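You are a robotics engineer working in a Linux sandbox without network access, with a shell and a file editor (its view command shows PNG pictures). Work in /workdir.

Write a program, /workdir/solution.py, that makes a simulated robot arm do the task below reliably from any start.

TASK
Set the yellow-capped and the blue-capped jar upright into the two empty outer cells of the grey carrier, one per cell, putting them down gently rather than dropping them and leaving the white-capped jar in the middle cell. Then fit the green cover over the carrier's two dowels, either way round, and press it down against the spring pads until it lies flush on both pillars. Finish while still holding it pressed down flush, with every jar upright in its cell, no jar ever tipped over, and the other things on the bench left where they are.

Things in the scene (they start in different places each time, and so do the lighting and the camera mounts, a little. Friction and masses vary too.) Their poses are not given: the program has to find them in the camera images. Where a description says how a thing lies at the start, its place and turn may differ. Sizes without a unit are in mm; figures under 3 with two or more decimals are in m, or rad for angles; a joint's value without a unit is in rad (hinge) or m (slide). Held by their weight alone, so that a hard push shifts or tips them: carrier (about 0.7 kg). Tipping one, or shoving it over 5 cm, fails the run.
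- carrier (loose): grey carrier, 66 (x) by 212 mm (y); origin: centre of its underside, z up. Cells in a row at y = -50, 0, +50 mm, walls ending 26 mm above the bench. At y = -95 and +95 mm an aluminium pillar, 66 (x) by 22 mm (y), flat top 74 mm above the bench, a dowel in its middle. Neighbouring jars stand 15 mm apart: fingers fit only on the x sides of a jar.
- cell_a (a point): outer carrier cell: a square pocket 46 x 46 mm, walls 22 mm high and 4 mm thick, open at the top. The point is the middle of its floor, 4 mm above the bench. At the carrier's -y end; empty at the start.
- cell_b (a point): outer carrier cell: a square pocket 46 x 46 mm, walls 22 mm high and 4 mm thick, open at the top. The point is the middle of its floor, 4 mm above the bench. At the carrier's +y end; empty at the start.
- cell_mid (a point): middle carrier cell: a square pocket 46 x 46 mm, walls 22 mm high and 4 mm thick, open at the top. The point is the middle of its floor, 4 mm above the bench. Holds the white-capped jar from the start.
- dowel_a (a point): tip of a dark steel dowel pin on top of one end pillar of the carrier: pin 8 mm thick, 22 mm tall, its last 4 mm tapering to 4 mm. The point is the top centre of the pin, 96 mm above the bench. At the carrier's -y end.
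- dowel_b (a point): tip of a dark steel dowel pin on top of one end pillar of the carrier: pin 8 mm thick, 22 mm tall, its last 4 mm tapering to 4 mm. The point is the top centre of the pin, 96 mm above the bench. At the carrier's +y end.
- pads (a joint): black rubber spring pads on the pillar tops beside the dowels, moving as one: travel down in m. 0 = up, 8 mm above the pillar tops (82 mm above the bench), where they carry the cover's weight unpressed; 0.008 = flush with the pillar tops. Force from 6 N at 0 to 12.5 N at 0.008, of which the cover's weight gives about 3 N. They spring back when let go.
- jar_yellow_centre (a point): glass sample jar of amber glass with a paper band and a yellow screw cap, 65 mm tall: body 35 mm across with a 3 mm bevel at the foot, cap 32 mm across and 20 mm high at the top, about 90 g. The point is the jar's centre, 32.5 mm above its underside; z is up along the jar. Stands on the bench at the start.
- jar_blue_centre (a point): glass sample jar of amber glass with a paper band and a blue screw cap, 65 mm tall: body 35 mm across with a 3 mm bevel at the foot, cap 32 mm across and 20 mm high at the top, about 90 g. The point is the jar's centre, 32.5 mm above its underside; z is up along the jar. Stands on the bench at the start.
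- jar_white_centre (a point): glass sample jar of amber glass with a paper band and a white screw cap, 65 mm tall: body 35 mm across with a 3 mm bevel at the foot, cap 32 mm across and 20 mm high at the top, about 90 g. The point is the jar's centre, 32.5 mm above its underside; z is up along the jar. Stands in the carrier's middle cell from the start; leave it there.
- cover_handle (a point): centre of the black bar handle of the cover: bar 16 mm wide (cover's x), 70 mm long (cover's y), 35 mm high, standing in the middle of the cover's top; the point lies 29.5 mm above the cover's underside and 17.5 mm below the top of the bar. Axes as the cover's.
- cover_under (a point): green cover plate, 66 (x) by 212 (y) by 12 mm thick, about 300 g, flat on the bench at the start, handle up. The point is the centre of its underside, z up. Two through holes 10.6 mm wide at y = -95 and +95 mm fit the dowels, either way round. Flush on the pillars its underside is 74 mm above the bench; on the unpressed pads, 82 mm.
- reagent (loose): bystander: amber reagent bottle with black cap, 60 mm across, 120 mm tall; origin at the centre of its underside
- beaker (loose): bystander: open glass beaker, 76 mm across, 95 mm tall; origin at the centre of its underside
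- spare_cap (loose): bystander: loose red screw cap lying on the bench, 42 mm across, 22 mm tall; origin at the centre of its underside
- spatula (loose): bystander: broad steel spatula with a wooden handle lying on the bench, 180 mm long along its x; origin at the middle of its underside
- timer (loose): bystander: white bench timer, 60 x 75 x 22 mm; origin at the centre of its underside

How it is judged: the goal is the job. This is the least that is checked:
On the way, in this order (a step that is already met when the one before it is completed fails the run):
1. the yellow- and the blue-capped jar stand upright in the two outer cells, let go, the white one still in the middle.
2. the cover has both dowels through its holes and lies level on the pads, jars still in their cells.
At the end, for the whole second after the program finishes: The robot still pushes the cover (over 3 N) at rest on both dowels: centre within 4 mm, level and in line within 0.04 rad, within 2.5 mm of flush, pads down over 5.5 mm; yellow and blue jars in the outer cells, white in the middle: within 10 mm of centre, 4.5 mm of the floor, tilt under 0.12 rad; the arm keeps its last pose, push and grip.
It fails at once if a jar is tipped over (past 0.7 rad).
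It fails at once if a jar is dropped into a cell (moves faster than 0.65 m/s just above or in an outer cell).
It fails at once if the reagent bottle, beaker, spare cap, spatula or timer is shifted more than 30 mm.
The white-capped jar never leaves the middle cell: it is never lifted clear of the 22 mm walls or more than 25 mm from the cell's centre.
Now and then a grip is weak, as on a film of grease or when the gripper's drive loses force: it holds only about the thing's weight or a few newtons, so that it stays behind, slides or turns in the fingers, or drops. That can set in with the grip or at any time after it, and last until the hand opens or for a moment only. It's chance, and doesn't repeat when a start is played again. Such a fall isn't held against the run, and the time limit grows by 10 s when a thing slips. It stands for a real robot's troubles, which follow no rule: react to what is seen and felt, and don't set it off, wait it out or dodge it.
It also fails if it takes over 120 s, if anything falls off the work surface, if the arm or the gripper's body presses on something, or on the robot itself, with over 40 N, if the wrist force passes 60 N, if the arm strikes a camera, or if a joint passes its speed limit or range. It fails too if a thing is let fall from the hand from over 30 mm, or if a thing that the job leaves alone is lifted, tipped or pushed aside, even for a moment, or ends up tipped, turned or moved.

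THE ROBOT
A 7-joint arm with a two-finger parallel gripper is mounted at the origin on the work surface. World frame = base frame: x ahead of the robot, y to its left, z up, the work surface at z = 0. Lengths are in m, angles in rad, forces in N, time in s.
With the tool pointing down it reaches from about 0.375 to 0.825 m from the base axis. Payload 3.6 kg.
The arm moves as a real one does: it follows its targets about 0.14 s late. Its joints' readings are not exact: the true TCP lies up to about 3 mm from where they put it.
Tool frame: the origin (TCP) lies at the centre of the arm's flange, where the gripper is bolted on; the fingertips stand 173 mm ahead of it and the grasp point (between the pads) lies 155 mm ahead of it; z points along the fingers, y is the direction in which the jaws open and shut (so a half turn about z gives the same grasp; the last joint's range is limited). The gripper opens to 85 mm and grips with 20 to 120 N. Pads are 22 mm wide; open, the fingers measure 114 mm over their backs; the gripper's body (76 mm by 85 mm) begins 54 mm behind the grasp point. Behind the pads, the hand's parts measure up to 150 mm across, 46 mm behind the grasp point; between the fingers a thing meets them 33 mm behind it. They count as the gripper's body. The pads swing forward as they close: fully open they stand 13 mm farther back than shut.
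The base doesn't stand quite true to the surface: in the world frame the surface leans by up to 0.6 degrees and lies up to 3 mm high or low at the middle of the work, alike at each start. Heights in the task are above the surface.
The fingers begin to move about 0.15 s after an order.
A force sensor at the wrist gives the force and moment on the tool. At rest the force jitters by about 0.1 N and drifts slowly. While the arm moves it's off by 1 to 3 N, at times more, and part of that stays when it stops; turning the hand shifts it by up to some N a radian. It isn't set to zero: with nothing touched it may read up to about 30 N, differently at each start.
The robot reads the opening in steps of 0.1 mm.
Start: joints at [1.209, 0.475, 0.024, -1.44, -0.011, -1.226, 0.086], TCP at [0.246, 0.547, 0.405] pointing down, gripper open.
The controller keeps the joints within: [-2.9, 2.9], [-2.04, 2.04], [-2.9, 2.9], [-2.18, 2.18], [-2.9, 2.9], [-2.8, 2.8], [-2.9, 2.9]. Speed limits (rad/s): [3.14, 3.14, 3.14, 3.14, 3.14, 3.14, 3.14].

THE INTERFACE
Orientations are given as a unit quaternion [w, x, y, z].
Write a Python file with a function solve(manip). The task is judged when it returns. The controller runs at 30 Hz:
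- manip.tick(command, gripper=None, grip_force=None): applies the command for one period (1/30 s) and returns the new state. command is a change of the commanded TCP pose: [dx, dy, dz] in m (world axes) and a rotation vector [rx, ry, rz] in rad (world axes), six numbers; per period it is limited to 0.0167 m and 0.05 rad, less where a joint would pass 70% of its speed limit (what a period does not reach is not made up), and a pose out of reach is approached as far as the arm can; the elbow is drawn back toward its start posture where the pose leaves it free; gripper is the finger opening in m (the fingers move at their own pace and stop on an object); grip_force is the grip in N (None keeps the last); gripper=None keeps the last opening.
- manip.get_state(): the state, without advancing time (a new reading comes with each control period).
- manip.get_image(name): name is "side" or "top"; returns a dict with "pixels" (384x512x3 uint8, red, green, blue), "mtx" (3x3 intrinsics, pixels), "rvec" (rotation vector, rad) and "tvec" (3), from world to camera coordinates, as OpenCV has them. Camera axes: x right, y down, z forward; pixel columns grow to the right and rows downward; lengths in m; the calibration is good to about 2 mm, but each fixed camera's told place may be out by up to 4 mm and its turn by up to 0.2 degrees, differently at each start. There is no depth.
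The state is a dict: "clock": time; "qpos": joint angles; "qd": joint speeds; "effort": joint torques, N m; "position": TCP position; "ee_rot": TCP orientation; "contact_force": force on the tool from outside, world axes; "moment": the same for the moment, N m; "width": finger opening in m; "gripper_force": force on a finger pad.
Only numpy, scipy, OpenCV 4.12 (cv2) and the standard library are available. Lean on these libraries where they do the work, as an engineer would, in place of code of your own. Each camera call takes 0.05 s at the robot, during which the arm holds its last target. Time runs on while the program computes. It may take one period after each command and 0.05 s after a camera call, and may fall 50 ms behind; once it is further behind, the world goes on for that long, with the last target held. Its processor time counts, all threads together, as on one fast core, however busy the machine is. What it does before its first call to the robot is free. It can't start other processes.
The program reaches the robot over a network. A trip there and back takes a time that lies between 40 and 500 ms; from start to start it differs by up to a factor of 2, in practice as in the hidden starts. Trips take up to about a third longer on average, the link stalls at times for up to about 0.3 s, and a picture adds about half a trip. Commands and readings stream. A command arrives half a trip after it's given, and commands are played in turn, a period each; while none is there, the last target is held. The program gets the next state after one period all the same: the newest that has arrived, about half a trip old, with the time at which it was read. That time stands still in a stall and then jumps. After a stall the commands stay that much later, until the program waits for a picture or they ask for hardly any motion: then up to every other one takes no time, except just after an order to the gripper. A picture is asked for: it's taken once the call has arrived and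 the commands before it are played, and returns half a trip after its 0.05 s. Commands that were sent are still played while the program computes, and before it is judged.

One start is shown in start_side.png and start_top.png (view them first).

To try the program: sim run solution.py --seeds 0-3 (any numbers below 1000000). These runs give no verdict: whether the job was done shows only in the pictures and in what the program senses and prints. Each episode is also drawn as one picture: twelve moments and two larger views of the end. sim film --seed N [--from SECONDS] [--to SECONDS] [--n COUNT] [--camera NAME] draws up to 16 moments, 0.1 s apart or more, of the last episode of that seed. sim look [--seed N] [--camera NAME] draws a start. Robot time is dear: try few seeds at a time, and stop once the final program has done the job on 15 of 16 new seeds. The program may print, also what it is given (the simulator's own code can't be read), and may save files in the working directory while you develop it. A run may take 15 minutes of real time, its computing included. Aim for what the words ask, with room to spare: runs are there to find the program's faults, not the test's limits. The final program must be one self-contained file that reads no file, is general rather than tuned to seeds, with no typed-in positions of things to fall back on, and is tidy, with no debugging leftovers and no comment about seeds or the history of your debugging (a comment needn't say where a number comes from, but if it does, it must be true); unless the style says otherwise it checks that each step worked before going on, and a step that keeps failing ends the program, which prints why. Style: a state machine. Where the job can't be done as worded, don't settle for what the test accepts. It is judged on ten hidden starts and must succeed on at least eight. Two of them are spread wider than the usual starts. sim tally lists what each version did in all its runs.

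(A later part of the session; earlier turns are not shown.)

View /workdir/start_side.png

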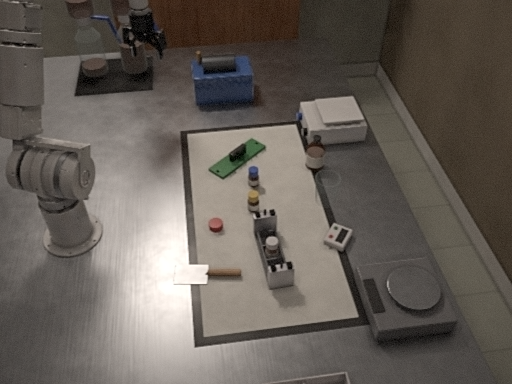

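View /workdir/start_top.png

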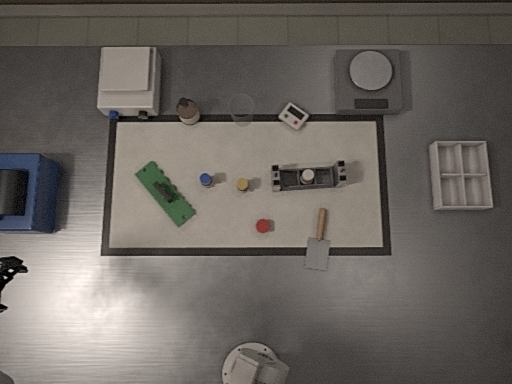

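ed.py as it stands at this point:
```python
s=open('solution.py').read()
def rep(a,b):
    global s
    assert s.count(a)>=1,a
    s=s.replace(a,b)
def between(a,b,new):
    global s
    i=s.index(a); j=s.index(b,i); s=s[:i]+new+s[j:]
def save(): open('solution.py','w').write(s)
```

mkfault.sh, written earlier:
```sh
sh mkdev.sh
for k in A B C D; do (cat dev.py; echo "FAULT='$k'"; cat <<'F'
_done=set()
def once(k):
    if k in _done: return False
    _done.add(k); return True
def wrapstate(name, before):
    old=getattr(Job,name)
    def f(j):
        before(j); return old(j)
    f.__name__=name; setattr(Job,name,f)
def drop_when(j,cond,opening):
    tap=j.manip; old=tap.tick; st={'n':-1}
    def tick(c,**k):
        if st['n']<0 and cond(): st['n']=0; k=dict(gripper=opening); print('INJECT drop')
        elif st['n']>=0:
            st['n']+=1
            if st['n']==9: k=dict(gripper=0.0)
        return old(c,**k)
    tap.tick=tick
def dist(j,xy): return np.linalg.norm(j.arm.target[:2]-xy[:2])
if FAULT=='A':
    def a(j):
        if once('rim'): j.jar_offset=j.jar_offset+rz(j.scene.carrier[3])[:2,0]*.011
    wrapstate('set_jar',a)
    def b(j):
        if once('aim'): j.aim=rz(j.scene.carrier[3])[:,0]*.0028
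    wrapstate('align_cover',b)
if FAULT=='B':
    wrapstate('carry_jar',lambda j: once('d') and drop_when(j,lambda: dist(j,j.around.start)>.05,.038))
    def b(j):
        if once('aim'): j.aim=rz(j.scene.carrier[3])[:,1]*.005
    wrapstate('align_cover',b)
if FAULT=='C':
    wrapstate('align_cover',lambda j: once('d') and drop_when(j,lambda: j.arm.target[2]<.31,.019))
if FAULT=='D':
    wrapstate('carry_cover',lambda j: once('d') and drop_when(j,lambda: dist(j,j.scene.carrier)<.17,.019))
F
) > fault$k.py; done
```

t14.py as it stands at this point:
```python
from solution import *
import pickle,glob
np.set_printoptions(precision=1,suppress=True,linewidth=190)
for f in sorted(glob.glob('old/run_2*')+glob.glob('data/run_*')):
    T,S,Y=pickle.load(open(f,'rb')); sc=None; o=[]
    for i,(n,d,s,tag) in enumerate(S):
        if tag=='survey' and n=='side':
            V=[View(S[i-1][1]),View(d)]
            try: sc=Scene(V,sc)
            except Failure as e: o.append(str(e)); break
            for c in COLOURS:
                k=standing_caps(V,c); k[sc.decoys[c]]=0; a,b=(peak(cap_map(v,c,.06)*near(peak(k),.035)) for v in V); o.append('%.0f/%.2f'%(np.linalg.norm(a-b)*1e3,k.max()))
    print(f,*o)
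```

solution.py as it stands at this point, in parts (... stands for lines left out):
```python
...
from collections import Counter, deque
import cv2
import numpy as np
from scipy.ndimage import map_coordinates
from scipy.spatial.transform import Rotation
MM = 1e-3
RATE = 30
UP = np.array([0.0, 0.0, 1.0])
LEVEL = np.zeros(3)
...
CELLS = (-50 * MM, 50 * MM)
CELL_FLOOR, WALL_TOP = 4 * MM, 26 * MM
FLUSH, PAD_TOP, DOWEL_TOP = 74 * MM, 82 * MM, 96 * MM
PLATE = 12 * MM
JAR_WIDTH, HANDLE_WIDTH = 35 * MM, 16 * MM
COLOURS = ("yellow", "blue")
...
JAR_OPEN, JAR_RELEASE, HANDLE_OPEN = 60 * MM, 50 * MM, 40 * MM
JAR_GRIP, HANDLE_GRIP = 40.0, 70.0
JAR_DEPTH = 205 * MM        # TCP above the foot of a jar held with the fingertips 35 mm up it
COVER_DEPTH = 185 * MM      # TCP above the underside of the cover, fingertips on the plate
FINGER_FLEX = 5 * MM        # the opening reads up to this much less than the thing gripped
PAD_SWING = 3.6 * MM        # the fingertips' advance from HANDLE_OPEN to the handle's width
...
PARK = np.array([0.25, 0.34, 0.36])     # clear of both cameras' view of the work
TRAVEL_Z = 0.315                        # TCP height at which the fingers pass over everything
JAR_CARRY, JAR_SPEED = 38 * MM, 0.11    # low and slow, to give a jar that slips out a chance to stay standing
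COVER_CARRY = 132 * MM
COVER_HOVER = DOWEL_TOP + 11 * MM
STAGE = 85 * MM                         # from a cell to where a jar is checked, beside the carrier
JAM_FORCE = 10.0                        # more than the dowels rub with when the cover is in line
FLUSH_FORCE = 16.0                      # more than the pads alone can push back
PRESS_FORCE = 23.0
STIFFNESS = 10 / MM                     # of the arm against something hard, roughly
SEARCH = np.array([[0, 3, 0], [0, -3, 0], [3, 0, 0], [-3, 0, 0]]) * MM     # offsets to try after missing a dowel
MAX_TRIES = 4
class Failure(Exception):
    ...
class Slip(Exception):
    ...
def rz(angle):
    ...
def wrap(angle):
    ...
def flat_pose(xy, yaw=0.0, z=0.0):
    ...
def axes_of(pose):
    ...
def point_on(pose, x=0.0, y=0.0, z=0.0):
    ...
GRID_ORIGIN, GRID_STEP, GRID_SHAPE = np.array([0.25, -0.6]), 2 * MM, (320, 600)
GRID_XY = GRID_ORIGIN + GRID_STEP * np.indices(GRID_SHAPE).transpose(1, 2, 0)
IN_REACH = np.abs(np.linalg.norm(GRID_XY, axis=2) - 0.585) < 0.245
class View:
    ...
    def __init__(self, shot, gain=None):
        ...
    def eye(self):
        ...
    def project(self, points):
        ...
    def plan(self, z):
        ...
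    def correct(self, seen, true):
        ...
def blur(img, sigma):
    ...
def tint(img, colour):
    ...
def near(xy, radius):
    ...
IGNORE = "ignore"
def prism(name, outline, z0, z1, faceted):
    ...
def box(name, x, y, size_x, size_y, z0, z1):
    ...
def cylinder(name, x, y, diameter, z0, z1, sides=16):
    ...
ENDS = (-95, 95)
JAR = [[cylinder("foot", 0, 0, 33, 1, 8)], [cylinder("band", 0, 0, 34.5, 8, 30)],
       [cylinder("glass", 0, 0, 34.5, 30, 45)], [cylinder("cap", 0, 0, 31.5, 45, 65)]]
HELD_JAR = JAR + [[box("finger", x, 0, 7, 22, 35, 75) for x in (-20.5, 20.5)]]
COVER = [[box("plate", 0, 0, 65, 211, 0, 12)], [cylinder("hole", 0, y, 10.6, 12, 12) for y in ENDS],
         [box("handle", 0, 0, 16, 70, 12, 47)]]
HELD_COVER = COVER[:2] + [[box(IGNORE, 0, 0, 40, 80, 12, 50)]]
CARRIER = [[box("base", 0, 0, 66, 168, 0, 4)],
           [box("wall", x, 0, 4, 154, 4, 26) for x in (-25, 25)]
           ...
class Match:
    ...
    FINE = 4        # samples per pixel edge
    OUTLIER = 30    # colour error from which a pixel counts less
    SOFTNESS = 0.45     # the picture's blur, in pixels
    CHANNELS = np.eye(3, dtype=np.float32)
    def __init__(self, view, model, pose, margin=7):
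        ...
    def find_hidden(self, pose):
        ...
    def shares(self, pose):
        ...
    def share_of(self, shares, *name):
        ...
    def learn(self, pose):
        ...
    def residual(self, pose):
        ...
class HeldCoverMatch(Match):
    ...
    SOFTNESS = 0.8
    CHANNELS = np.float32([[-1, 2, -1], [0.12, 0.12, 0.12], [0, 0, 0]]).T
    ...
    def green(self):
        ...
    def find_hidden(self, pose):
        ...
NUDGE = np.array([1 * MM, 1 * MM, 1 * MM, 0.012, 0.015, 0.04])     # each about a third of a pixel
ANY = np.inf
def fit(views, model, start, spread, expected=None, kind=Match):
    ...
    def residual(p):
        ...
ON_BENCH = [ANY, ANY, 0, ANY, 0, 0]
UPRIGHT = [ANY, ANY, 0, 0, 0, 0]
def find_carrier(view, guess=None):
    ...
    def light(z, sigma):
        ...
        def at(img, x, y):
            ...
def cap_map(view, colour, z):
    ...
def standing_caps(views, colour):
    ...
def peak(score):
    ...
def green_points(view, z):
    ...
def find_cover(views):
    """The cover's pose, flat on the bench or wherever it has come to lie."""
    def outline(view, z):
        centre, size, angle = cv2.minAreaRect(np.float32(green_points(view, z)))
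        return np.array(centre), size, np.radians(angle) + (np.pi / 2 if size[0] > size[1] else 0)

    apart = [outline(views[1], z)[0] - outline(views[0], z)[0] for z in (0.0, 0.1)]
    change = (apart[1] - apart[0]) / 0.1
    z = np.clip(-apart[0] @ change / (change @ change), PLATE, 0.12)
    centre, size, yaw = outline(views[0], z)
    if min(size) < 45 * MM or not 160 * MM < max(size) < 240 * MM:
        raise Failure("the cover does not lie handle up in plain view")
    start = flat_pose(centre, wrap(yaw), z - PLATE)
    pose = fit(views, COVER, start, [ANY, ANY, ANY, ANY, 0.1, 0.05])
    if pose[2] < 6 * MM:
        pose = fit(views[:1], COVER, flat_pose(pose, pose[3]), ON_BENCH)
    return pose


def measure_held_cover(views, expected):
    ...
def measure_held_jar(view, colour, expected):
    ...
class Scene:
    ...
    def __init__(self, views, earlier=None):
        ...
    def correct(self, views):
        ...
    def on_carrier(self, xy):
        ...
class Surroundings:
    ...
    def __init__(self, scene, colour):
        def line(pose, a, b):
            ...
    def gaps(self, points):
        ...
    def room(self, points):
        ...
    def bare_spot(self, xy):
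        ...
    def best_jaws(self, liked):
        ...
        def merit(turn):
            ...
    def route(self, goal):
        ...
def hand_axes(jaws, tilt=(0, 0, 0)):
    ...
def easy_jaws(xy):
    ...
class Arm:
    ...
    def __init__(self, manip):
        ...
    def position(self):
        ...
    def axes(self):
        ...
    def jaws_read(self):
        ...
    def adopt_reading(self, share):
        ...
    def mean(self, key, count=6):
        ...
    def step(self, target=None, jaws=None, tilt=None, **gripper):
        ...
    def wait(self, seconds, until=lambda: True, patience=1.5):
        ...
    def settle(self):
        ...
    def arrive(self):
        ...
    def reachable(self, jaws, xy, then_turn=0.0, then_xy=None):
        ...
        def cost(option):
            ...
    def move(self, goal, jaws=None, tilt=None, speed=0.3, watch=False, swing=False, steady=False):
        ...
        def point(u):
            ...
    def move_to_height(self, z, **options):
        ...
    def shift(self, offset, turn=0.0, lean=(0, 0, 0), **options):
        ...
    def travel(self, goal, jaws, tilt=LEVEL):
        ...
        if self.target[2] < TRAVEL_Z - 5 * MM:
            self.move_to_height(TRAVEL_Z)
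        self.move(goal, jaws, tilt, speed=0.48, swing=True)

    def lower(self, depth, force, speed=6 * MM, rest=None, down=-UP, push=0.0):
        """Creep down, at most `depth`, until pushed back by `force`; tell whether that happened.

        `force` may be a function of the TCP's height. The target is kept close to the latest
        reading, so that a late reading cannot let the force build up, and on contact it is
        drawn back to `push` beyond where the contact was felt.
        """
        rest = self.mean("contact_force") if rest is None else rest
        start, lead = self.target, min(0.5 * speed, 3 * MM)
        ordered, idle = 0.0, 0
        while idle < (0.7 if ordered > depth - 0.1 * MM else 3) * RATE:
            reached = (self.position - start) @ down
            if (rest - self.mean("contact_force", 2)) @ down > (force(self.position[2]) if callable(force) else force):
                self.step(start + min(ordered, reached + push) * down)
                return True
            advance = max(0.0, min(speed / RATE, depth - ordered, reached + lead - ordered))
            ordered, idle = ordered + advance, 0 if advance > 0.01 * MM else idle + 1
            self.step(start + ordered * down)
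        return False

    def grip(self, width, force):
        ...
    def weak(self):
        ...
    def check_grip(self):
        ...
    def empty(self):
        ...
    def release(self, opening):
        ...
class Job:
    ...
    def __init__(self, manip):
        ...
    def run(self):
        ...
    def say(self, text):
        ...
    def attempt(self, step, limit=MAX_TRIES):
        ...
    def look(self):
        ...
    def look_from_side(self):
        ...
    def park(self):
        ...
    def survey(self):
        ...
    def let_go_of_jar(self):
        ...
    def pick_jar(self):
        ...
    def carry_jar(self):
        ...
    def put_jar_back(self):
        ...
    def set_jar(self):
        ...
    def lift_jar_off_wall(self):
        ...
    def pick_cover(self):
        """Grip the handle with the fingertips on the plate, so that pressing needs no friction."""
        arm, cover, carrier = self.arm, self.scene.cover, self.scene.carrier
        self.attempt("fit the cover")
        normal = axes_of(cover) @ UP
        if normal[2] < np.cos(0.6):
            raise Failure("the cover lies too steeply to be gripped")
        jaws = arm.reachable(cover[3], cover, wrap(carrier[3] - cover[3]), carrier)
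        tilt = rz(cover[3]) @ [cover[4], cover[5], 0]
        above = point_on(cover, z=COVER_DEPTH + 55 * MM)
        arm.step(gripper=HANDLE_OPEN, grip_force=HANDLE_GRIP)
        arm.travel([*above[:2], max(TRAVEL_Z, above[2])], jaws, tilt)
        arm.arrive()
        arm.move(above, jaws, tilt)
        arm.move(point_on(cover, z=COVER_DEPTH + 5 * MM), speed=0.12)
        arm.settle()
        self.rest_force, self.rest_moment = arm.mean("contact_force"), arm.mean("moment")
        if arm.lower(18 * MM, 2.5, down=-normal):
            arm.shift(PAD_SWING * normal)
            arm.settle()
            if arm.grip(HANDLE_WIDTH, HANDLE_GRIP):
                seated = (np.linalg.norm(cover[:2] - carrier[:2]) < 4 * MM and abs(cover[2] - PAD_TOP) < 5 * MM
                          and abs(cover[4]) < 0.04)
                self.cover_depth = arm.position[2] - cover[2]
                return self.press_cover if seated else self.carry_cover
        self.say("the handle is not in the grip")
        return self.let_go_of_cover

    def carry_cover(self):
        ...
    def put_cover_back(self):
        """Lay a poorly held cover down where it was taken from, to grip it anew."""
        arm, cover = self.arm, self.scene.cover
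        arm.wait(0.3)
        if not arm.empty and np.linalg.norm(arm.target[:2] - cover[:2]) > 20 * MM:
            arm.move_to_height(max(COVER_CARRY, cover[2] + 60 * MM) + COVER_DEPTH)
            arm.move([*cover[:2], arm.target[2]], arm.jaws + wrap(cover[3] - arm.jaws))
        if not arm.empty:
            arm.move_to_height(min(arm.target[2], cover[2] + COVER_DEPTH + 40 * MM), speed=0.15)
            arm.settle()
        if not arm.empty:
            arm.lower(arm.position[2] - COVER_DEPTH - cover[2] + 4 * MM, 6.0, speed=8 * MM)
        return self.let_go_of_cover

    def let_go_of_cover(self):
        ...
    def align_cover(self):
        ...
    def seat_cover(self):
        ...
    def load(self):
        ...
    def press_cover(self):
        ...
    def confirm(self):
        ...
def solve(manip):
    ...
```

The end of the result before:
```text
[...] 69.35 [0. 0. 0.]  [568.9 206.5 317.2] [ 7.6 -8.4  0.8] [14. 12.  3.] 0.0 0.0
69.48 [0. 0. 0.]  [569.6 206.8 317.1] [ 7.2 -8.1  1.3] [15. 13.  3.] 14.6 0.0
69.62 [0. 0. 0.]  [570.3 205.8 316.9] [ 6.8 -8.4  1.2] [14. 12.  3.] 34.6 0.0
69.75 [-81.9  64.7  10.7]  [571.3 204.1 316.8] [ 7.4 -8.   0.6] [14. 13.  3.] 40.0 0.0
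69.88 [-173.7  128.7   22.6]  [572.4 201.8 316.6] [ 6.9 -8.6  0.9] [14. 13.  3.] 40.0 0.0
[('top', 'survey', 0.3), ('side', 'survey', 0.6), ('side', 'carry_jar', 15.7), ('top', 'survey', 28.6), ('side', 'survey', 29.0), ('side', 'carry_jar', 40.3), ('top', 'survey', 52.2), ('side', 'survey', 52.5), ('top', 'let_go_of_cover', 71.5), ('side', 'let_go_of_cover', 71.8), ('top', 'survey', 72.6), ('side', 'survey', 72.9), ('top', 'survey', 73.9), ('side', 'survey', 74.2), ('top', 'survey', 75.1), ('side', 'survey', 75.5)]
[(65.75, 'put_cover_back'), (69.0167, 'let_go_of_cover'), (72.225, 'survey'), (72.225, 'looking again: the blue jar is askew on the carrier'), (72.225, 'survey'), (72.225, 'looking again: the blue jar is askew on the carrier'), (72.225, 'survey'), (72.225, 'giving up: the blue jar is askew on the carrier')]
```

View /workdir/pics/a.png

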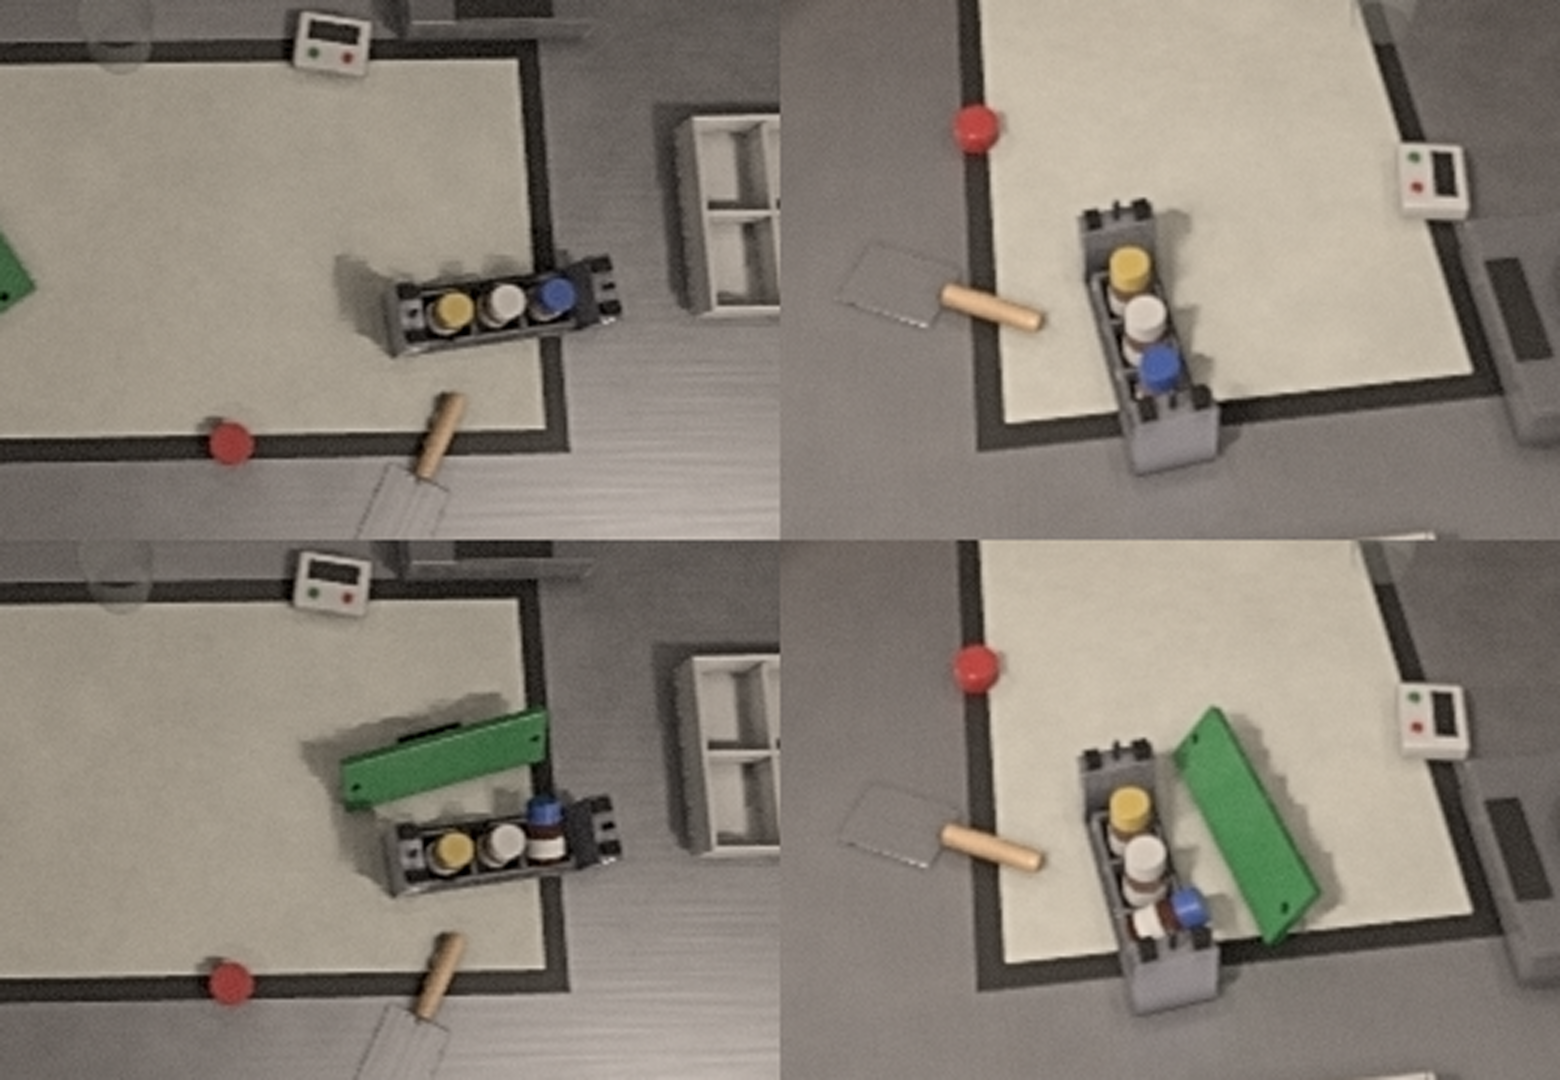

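```bash
cd /workdir; python3 - <<'E'
from ed import *
between("        `force` may be a function","    def grip(",'''        `force` may be a function of the TCP's height. Once the target is well ahead of the latest
        reading it only inches on, so that late readings cannot let the force build up. On contact
        it is drawn back to `push` beyond where the contact was felt.
        """
        rest = self.mean("contact_force") if rest is None else rest
        start, lead = self.target, min(0.5 * speed, 3 * MM)
        ordered, end = deque([0.0], maxlen=int(0.5 * RATE)), np.inf
        while self.state["clock"] < end:
            reached = (self.position - start) @ down
            if (rest - self.mean("contact_force", 2)) @ down > (force(self.position[2]) if callable(force) else force):
                self.step(start + min(ordered[-1], max(reached, ordered[0]) + push) * down)
                return True
            advance = np.clip(reached + lead - ordered[-1], 1.2 * MM / RATE, speed / RATE)
            ordered.append(min(depth, ordered[-1] + advance))
            if ordered[-1] >= depth:
                end = min(end, self.state["clock"] + 0.8)
            self.step(start + ordered[-1] * down)
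        return False

''')
rep('''        pose = fit(views[:1], COVER, flat_pose(pose, pose[3]), ON_BENCH)
    return pose''','''        pose = fit(views[:1], COVER, flat_pose(pose, pose[3]), ON_BENCH)
    handle = views[0].project(np.array([point_on(pose, 0, y, 0.04) for y in np.linspace(-0.025, 0.025, 9)]))
    if np.median(map_coordinates(tint(views[0].img, "green"), handle.T[::-1], order=1)) > 0.15:
        raise Failure("the cover does not lie handle up")
    return pose''')
rep("the cover does not lie handle up in plain view","the cover does not lie flat in plain view")
save()
E
cat > t15.py <<'E'
from solution import *
import pickle,glob
o=[]
def h(V):
    try: p=find_cover(V)
    except Failure as e: return str(e)
    hd=V[0].project(np.array([point_on(p,0,y,.04) for y in np.linspace(-.025,.025,9)])); return '%.2f'%np.median(map_coordinates(tint(V[0].img,'green'),hd.T[::-1],order=1))
for f in sorted(glob.glob('old/run_*')+glob.glob('data/run_*')):
    T,S,Y=pickle.load(open(f,'rb')); o=[]
    for i,(n,d,s,tag) in enumerate(S):
        if n=='side' and (i==1 or tag=='let_go_of_cover'):
            V=[View(S[i-1][1]),View(d)]
            if i==1: sc=Scene(V)
            else: sc.correct(V)
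            o.append(h(V))
    print(o,end=' ')
E
OMP_NUM_THREADS=1 python3 t15.py; echo; sh mkfault.sh; mv data/run_* old/; sim run faultE.py --seeds 114; sed -n 1,420p solution.py
```

```text
['0.04', '0.05'] ['0.04', 'the cover does not lie handle up'] ['0.04'] ['0.05'] ['0.05'] ['0.04'] 
seed 114: ran (108.81 s, 2.2 s of it while the program computed)
  peaks (forces smoothed over 0.04 s; joint_speed as a share of its limit): {'wrist_N': 21.47, 'joint_speed': 0.41}
  printed:
       0.0 s  survey
       1.3 s  pick_jar
    the grip is weak: opening the hand to grip again
       8.7 s  carry_jar
      10.7 s  slip: the opening has gone to 33.8 mm
      10.7 s  put_jar_back
      16.3 s  let_go_of_jar
      19.5 s  survey
      20.8 s  pick_jar
      26.4 s  carry_jar
      30.9 s  jar seen [0.4 0.1] mm off the hand
      30.9 s  set_jar
      39.2 s  jar stopped at 5.3 mm
      39.2 s  let_go_of_jar
      43.5 s  survey
      44.7 s  pick_jar
      49.1 s  carry_jar
      54.4 s  jar seen [-0.6 -0.3] mm off the hand
      54.4 s  set_jar
      62.2 s  jar stopped at 6.1 mm
      62.2 s  let_go_of_jar
      66.0 s  survey
      67.1 s  pick_cover
      76.9 s  carry_cover
      81.6 s  align_cover
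      82.5 s  cover seen [-0.4 -1.5 -0.9] mm off the hand, tilted by 0.001 rad
      85.5 s  cover seen [-0.2 -0.8 -2.2] mm off the hand, tilted by 0.002 rad
      86.2 s  seat
    INJECT lost
      86.9 s  let_go_of_cover
      92.1 s  pick_cover
     100.8 s  press_cover
     101.4 s  pressing with 2.4 N on levers of [-11. -27.] mm
     105.7 s  pressing with 17.5 N on levers of [  6. -22.] mm
     106.4 s  pressing with 20.8 N on levers of [  6. -21.] mm
     106.4 s  confirm
     107.3 s  cover [ 1.9 -0.3  0.9] mm and [-0.  0.] rad from flush, 20.8 N
     107.3 s  done: holding the cover pressed flush
    data/run_2448673.pkl
seed 114 drawn, picture: /workdir/pics/film_37_114.png
1 run
"""Put the yellow and the blue jar into the carrier, fit the cover and hold it pressed down.

Things are found by a coarse search in the pictures and then measured by fitting a drawn
model to them. The cameras' calibration is too rough for the dowels, so whatever the hand
holds is measured again, against the carrier, before it goes in. All contacts are made in
slow descents watched by the force sensor. The job is a state machine, see class Job.

A pose of a thing is [x, y, z, yaw, tilt about its x, tilt about its y] of its underside.
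"""
from collections import Counter, deque

import cv2
import numpy as np
from scipy.ndimage import map_coordinates
from scipy.spatial.transform import Rotation

MM = 1e-3
RATE = 30
UP = np.array([0.0, 0.0, 1.0])
LEVEL = np.zeros(3)

# The things.
CELLS = (-50 * MM, 50 * MM)
CELL_FLOOR, WALL_TOP = 4 * MM, 26 * MM
FLUSH, PAD_TOP, DOWEL_TOP = 74 * MM, 82 * MM, 96 * MM
PLATE = 12 * MM
JAR_WIDTH, HANDLE_WIDTH = 35 * MM, 16 * MM
COLOURS = ("yellow", "blue")

# The hand.
JAR_OPEN, JAR_RELEASE, HANDLE_OPEN = 60 * MM, 50 * MM, 40 * MM
JAR_GRIP, HANDLE_GRIP = 40.0, 70.0
JAR_DEPTH = 205 * MM        # TCP above the foot of a jar held with the fingertips 35 mm up it
COVER_DEPTH = 185 * MM      # TCP above the underside of the cover, fingertips on the plate
FINGER_FLEX = 5 * MM        # the opening reads up to this much less than the thing gripped
PAD_SWING = 3.6 * MM        # the fingertips' advance from HANDLE_OPEN to the handle's width

# The motions.
PARK = np.array([0.25, 0.34, 0.36])     # clear of both cameras' view of the work
TRAVEL_Z = 0.315                        # TCP height at which the fingers pass over everything
JAR_CARRY, JAR_SPEED = 38 * MM, 0.11    # low and slow, to give a jar that slips out a chance to stay standing
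COVER_CARRY = 132 * MM
COVER_HOVER = DOWEL_TOP + 11 * MM
STAGE = 85 * MM                         # from a cell to where a jar is checked, beside the carrier
JAM_FORCE = 10.0                        # more than the dowels rub with when the cover is in line
FLUSH_FORCE = 16.0                      # more than the pads alone can push back
PRESS_FORCE = 23.0
STIFFNESS = 10 / MM                     # of the arm against something hard, roughly
SEARCH = np.array([[0, 3, 0], [0, -3, 0], [3, 0, 0], [-3, 0, 0]]) * MM     # offsets to try after missing a dowel
MAX_TRIES = 4


class Failure(Exception):
    """The job cannot go on."""


class Slip(Exception):
    """The grip has weakened or the thing has moved in it."""


def rz(angle):
    return Rotation.from_rotvec(angle * UP).as_matrix()


def wrap(angle):
    """The smallest turn that equals `angle` up to half turns."""
    return (angle + np.pi / 2) % np.pi - np.pi / 2


def flat_pose(xy, yaw=0.0, z=0.0):
    return np.array([xy[0], xy[1], z, yaw, 0.0, 0.0])


def axes_of(pose):
    return rz(pose[3]) @ Rotation.from_rotvec([pose[4], pose[5], 0]).as_matrix()


def point_on(pose, x=0.0, y=0.0, z=0.0):
    return pose[:3] + axes_of(pose) @ [x, y, z]


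# ---------------------------------------------------------------- cameras

GRID_ORIGIN, GRID_STEP, GRID_SHAPE = np.array([0.25, -0.6]), 2 * MM, (320, 600)
GRID_XY = GRID_ORIGIN + GRID_STEP * np.indices(GRID_SHAPE).transpose(1, 2, 0)
IN_REACH = np.abs(np.linalg.norm(GRID_XY, axis=2) - 0.585) < 0.245


class View:
    """A white-balanced picture with its calibration."""

    def __init__(self, shot, gain=None):
        self.K = np.array(shot["mtx"], float)
        self.R = cv2.Rodrigues(np.array(shot["rvec"], float))[0]
        self.t = np.array(shot["tvec"], float).ravel()
        self.img = shot["pixels"].astype(np.float32)
        if gain is None:
            gain = 150 / np.median(self.plan(0)[IN_REACH][::7], axis=0)
        self.gain = gain
        self.img *= gain

    @property
    def eye(self):
        return -self.R.T @ self.t

    def project(self, points):
        q = (points @ self.R.T + self.t) @ self.K.T
        return q[..., :2] / q[..., 2:]

    def plan(self, z):
        """The picture as a map, on the grid, of the level plane at height z."""
        to_pixels = self.K @ np.column_stack(
            [self.R[:, 1] * GRID_STEP, self.R[:, 0] * GRID_STEP, self.R @ [*GRID_ORIGIN, z] + self.t])
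        return cv2.warpPerspective(self.img, to_pixels, GRID_SHAPE[::-1], borderMode=cv2.BORDER_REPLICATE,
                                   flags=cv2.INTER_LINEAR | cv2.WARP_INVERSE_MAP)

    def correct(self, seen, true):
        """Move the camera so that what it saw at pose `seen` appears at pose `true`."""
        turn = rz(seen[3] - true[3])
        self.t = self.t + self.R @ (seen[:3] - turn @ true[:3])
        self.R = self.R @ turn


def blur(img, sigma):
    return cv2.GaussianBlur(img, (0, 0), sigma)


def tint(img, colour):
    """How strongly each pixel has the colour, whatever its brightness."""
    r, g, b = cv2.split(img)
    excess = {"green": g - np.maximum(r, b), "blue": b - np.maximum(r, g),
              "yellow": np.minimum(r, g) - b - 0.7 * np.abs(r - g)}[colour]
    return excess / (np.maximum(np.maximum(r, g), b) + 20)


def near(xy, radius):
    return np.linalg.norm(GRID_XY - xy, axis=2) < radius


# ---------------------------------------------------------------- models, in mm
# A model is a list of layers drawn in turn, a layer a list of convex parts, a part a list of
# faces (corners, normal, name). Faces of one name share a colour; IGNORE masks the picture.
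# Drawing fattens outlines a little, so some parts are modelled slightly undersize.

IGNORE = "ignore"


def prism(name, outline, z0, z1, faceted):
    low, high = (np.column_stack([outline, np.full(len(outline), z)]) * MM for z in (z0, z1))
    faces = []
    for i in range(len(outline) if z1 > z0 else 0):
        edge = low[i] - low[i - 1]
        faces.append((np.array([low[i - 1], low[i], high[i], high[i - 1]]),
                      np.array([edge[1], -edge[0], 0]), (name, i * faceted)))
    return faces + [(high, UP, (name, "top"))]


def box(name, x, y, size_x, size_y, z0, z1):
    corners = np.array([[-1, -1], [1, -1], [1, 1], [-1, 1]]) * [size_x / 2, size_y / 2]
    return prism(name, corners + [x, y], z0, z1, True)


def cylinder(name, x, y, diameter, z0, z1, sides=16):
    a = np.linspace(0, 2 * np.pi, sides, endpoint=False)
    return prism(name, np.column_stack([np.cos(a), np.sin(a)]) * diameter / 2 + [x, y], z0, z1, False)


ENDS = (-95, 95)
JAR = [[cylinder("foot", 0, 0, 33, 1, 8)], [cylinder("band", 0, 0, 34.5, 8, 30)],
       [cylinder("glass", 0, 0, 34.5, 30, 45)], [cylinder("cap", 0, 0, 31.5, 45, 65)]]
HELD_JAR = JAR + [[box("finger", x, 0, 7, 22, 35, 75) for x in (-20.5, 20.5)]]
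COVER = [[box("plate", 0, 0, 65, 211, 0, 12)], [cylinder("hole", 0, y, 10.6, 12, 12) for y in ENDS],
         [box("handle", 0, 0, 16, 70, 12, 47)]]
HELD_COVER = COVER[:2] + [[box(IGNORE, 0, 0, 40, 80, 12, 50)]]
CARRIER = [[box("base", 0, 0, 66, 168, 0, 4)],
           [box("wall", x, 0, 4, 154, 4, 26) for x in (-25, 25)]
           + [box("wall", 0, y, 46, 4, 4, 26) for y in (-75, -25, 25, 75)],
           [box(f"pillar{y}", 0, y, 66, 22, 0, 74) for y in ENDS]
           + [cylinder(IGNORE, 0, y, 38, 26, 69, 8) for y in (-50, 0, 50)],
           [box("pad", x, y, 13, 17, 74, 82) for x in (-21, 21) for y in ENDS]
           + [cylinder("dowel", 0, y, 7.5, 74, 95, 8) for y in ENDS]]


class Match:
    """Compares one view with a drawing of a model, whose colours it learns from the view."""

    FINE = 4        # samples per pixel edge
    OUTLIER = 30    # colour error from which a pixel counts less
    SOFTNESS = 0.45     # the picture's blur, in pixels
    CHANNELS = np.eye(3, dtype=np.float32)

    def __init__(self, view, model, pose, margin=7):
        self.view = view
        eye = axes_of(pose).T @ (view.eye - pose[:3])
        faces = [face for layer in model
                 for part in sorted(layer, key=lambda p: -np.linalg.norm((p[-1][0].mean(0) - eye)[:2]))
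                 for face in part if face[1] @ (eye - face[0][0]) > 0]
        self.names = [("background",)] + list(dict.fromkeys(face[2] for face in faces))
        self.labels = [self.names.index(face[2]) for face in faces]
        self.corners = np.vstack([face[0] for face in faces])
        self.cuts = np.cumsum([0] + [len(face[0]) for face in faces])
        uv = view.project(self.corners @ axes_of(pose).T + pose[:3])
        size = np.array(view.img.shape[1::-1])
        self.low = np.clip(uv.min(0).astype(int) - margin, 0, size - 8)
        high = np.clip(uv.max(0).astype(int) + margin + 1, self.low + 8, size)
        self.window = np.s_[self.low[1]:high[1], self.low[0]:high[0]]
        self.img = view.img[self.window] @ self.CHANNELS
        self.shape = self.img.shape[:2]
        pixel = np.arange(np.prod(self.shape)).reshape(self.shape)
        self.slots = np.kron(pixel, np.ones((self.FINE, self.FINE), int)) * len(self.names)
        self.hidden = self.find_hidden(pose)

    def find_hidden(self, pose):
        return np.zeros(self.shape, bool)

    def shares(self, pose):
        """The share of each pixel that each name covers."""
        uv = self.view.project(self.corners @ axes_of(pose).T + pose[:3])
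        uv = np.round(((uv - self.low + 0.5) * self.FINE - 0.5) * 16).astype(np.int32)
        drawing = np.zeros(self.slots.shape, np.uint8)
        for a, b, label in zip(self.cuts, self.cuts[1:], self.labels):
            cv2.fillConvexPoly(drawing, uv[a:b], label, cv2.LINE_8, 4)
        counts = np.bincount((self.slots + drawing).ravel(), minlength=np.prod(self.shape) * len(self.names))
        counts = counts.astype(np.float32).reshape(*self.shape, -1)
        return blur(counts / self.FINE ** 2, self.SOFTNESS)

    def share_of(self, shares, *name):
        return shares[..., [n[:len(name)] == name for n in self.names]].sum(-1)

    def learn(self, pose):
        """Estimate the faces' colours and the pixels' weights.

        Shading varies over the background and the larger faces, so their colour is taken
        from the nearest pixels that show nothing else.
        """
        shares = self.shares(pose)
        self.used = cv2.dilate(np.uint8(shares[..., 0] < 0.9), np.ones((3, 3))) > 0
        self.used &= (self.share_of(shares, IGNORE) < 0.05) & ~self.hidden
        mix, seen = shares[self.used], self.img[self.used]
        self.colours = np.zeros((*mix.shape, 3), np.float32)
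        pure = shares > 0.97
        large = pure.sum(axis=(0, 1)) > 25
        for k in np.flatnonzero(large):
            own = np.float32(pure[..., k])[..., None]
            local = blur(np.dstack([self.img * own, own]), 1.5)[self.used]
            self.colours[:, k] = (local[:, :3] + 1e-4 * self.img[pure[..., k]].mean(0)) / (local[:, 3:] + 1e-4)
        wanted, small = seen - np.einsum("pk,pkc->pc", mix, self.colours), mix[:, ~large]
        weight = np.ones((len(mix), 1), np.float32)
        for _ in range(2):
            normal = (small * weight).T @ small + 0.01 * np.eye(small.shape[1], dtype=np.float32)
            plain = np.linalg.solve(normal, (small * weight).T @ wanted)
            error = np.linalg.norm(small @ plain - wanted, axis=1, keepdims=True)
            weight = 1 / (1 + (error / self.OUTLIER) ** 2)
        self.colours[:, ~large] = plain
        self.weight = np.sqrt(weight) / self.OUTLIER

    def residual(self, pose):
        drawn = (self.shares(pose)[self.used][:, None] @ self.colours)[:, 0]
        return ((drawn - self.img[self.used]) * self.weight).ravel()


class HeldCoverMatch(Match):
    """Goes by greenness, which nothing grey beneath the cover can bias, and leaves out the arm."""

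    SOFTNESS = 0.8
    CHANNELS = np.float32([[-1, 2, -1], [0.12, 0.12, 0.12], [0, 0, 0]]).T

    @property
    def green(self):
        return tint(self.view.img[self.window], "green")

    def find_hidden(self, pose):
        shares = self.shares(pose)
        middle = self.share_of(shares, "plate", "top") + self.share_of(shares, IGNORE) > 0.9
        missing = (cv2.erode(np.uint8(middle), np.ones((3, 3))) > 0) & (self.green < 0.08)
        missing = cv2.morphologyEx(np.uint8(missing), cv2.MORPH_OPEN, np.ones((3, 3)))
        return cv2.dilate(missing, cv2.getStructuringElement(cv2.MORPH_ELLIPSE, (11, 11))) > 0


NUDGE = np.array([1 * MM, 1 * MM, 1 * MM, 0.012, 0.015, 0.04])     # each about a third of a pixel
ANY = np.inf


def fit(views, model, start, spread, expected=None, kind=Match):
    """Refine a pose by reweighted Gauss-Newton steps.

    `spread` is how far each entry is likely to lie from `expected`; 0 keeps it as it is.
    """
    pose = np.array(start, float)
    expected = pose.copy() if expected is None else expected
    free = np.flatnonzero(spread)
    nudges = np.diag(NUDGE)[free]
    matches = [kind(view, model, pose) for view in views]

    def residual(p):
        return np.concatenate([m.residual(p) for m in matches] + [(p - expected)[free] / np.take(spread, free)])

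    for _ in range(15):
        for match in matches:
            match.learn(pose)
        slopes = np.column_stack([(residual(pose + d) - residual(pose - d)) / 2 for d in nudges])
        step = np.linalg.lstsq(slopes, -residual(pose), rcond=None)[0]
        pose += np.clip(1.4 * step, -3, 3) @ nudges
        if np.abs(step).max() < 0.05:
            break
    return pose


ON_BENCH = [ANY, ANY, 0, ANY, 0, 0]
UPRIGHT = [ANY, ANY, 0, 0, 0, 0]


# ---------------------------------------------------------------- finding things

def find_carrier(view, guess=None):
    """Search for four dark pads on light pillars and, lacking a guess, a white cap between dark cells."""
    def light(z, sigma):
        return np.log(blur(cv2.cvtColor(view.plan(z), cv2.COLOR_RGB2GRAY), sigma) + 20)

    pad, pillar = light(0.081, 1), light(0.076, 0.7)
    if guess is None:
        cap, cell = light(0.067, 3), light(0.02, 4)
        spots = np.argwhere(IN_REACH & (cap > cv2.blur(cap, (35, 35)) + 0.05))
        yaws = np.radians(np.arange(-90, 90, 2))
    else:
        spots = np.argwhere(near(guess[:2], 25 * MM))
        yaws = guess[3] + np.radians(np.arange(-8, 9))
    index = spots @ [GRID_SHAPE[1], 1]
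    best = (-np.inf,)
    for yaw in yaws:
        turn = rz(yaw)[:2, :2] * MM / GRID_STEP

        def at(img, x, y):
            return img.take(index + np.round(turn @ [x, y]).astype(int) @ [GRID_SHAPE[1], 1], mode="clip")

        contrasts = [at(pillar, 9 * side, y) - at(pad, 21 * side, y) for side in (-1, 1) for y in ENDS]
        if guess is None:
            contrasts += [at(cap, 0, 0) - at(cell, 0, y) for y in (-50, 50)]
        score = np.min(contrasts, 0) + 0.5 * np.mean(contrasts, 0)
        best = max(best, (score.max(), yaw, *spots[score.argmax()]))
    if best[0] < 0.2:
        raise Failure("the carrier is not to be seen")
    return fit([view], CARRIER, flat_pose(GRID_XY[best[2:]], best[1]), ON_BENCH)


def cap_map(view, colour, z):
    """Response to a cap-sized spot of the colour at height z."""
    strength = np.clip(tint(view.plan(z), colour), 0, 0.25)
    return blur(cv2.blur(strength, (13, 13)), 2.5) - 1.5 * cv2.blur(strength, (37, 37))


def standing_caps(views, colour):
    """How well both views agree on a cap of the colour at the height of a standing jar's."""
    top, side = (cap_map(view, colour, 60 * MM) for view in views)
    return np.minimum(top, cv2.dilate(side, np.ones((5, 5)))) * IN_REACH


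def peak(score):
    return GRID_XY.reshape(-1, 2)[score.argmax()]


def green_points(view, z):
    """The plate's green, mapped onto the plane at height z."""
    mask = cv2.morphologyEx(np.uint8(tint(view.plan(z), "green") > 0.1), cv2.MORPH_OPEN, np.ones((3, 3)))
    count, labels, stats, _ = cv2.connectedComponentsWithStats(cv2.dilate(mask, np.ones((15, 15))))
    if count < 2:
        raise Failure("the cover is not to be seen")
    return GRID_XY[(labels == 1 + stats[1:, cv2.CC_STAT_AREA].argmax()) & (mask > 0)]


def find_cover(views):
    """The cover's pose, flat on the bench or wherever it has come to lie."""
    def outline(view, z):
        centre, size, angle = cv2.minAreaRect(np.float32(green_points(view, z)))
        return np.array(centre), size, np.radians(angle) + (np.pi / 2 if size[0] > size[1] else 0)

    apart = [outline(views[1], z)[0] - outline(views[0], z)[0] for z in (0.0, 0.1)]
    change = (apart[1] - apart[0]) / 0.1
    z = np.clip(-apart[0] @ change / (change @ change), PLATE, 0.12)
    centre, size, yaw = outline(views[0], z)
    if min(size) < 45 * MM or not 160 * MM < max(size) < 240 * MM:
        raise Failure("the cover does not lie flat in plain view")
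    start = flat_pose(centre, wrap(yaw), z - PLATE)
    pose = fit(views, COVER, start, [ANY, ANY, ANY, ANY, 0.1, 0.05])
    if pose[2] < 6 * MM:
        pose = fit(views[:1], COVER, flat_pose(pose, pose[3]), ON_BENCH)
    handle = views[0].project(np.array([point_on(pose, 0, y, 0.04) for y in np.linspace(-0.025, 0.025, 9)]))
    if np.median(map_coordinates(tint(views[0].img, "green"), handle.T[::-1], order=1)) > 0.15:
        raise Failure("the cover does not lie handle up")
    return pose


def measure_held_cover(views, expected):
    """The pose of the cover in the hand, of which the arm hides a good part."""
    steps = np.arange(-12, 13) * 2 * MM
    offsets = np.stack(np.meshgrid(steps, steps, steps), axis=-1).reshape(-1, 3)
    score = -2 * np.linalg.norm(offsets, axis=1)
    for view in views:
        match = HeldCoverMatch(view, HELD_COVER, expected, margin=20)
        body = 1 - match.shares(expected)[..., 0]
        green = np.clip(match.green, 0, 0.15)
        overlap = cv2.matchTemplate(green, (body - blur(body, 2))[16:-16, 16:-16], cv2.TM_CCORR)
        shifts = view.project(expected[:3] + offsets) - view.project(expected[:3]) + 16
        score += map_coordinates(overlap, shifts.T[::-1], order=1)
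    start = expected + np.r_[offsets[score.argmax()], 0, 0, 0]
    return fit(views, HELD_COVER, start, [0.01, 0.01, 0.003, 0.001, 0.004, 0], expected, HeldCoverMatch)


def measure_held_jar(view, colour, expected):
    """The pose of the jar in the hand, from the side and taking its height as known."""
    score = cap_map(view, colour, expected[2] + 55 * MM) * near(expected[:2], 25 * MM)
    if score.max() < 0.01:
        return None
    return fit([view], HELD_JAR, flat_pose(peak(score), expected[3], expected[2]), UPRIGHT)


class Scene:
    """Where everything is, with both cameras brought to agree on the carrier's pose."""

    def __init__(self, views, earlier=None):
Traceback (most recent call last):
  File "/workdir/t15.py", line 13, in <module>
    if i==1: sc=Scene(V)
                ~~~~~^^^
  File "/workdir/solution.py", line 438, in __init__
    raise Failure(f"the {colour} jar is not standing on the bench or in a cell")
solution.Failure: the yellow jar is not standing on the bench or in a cell
```

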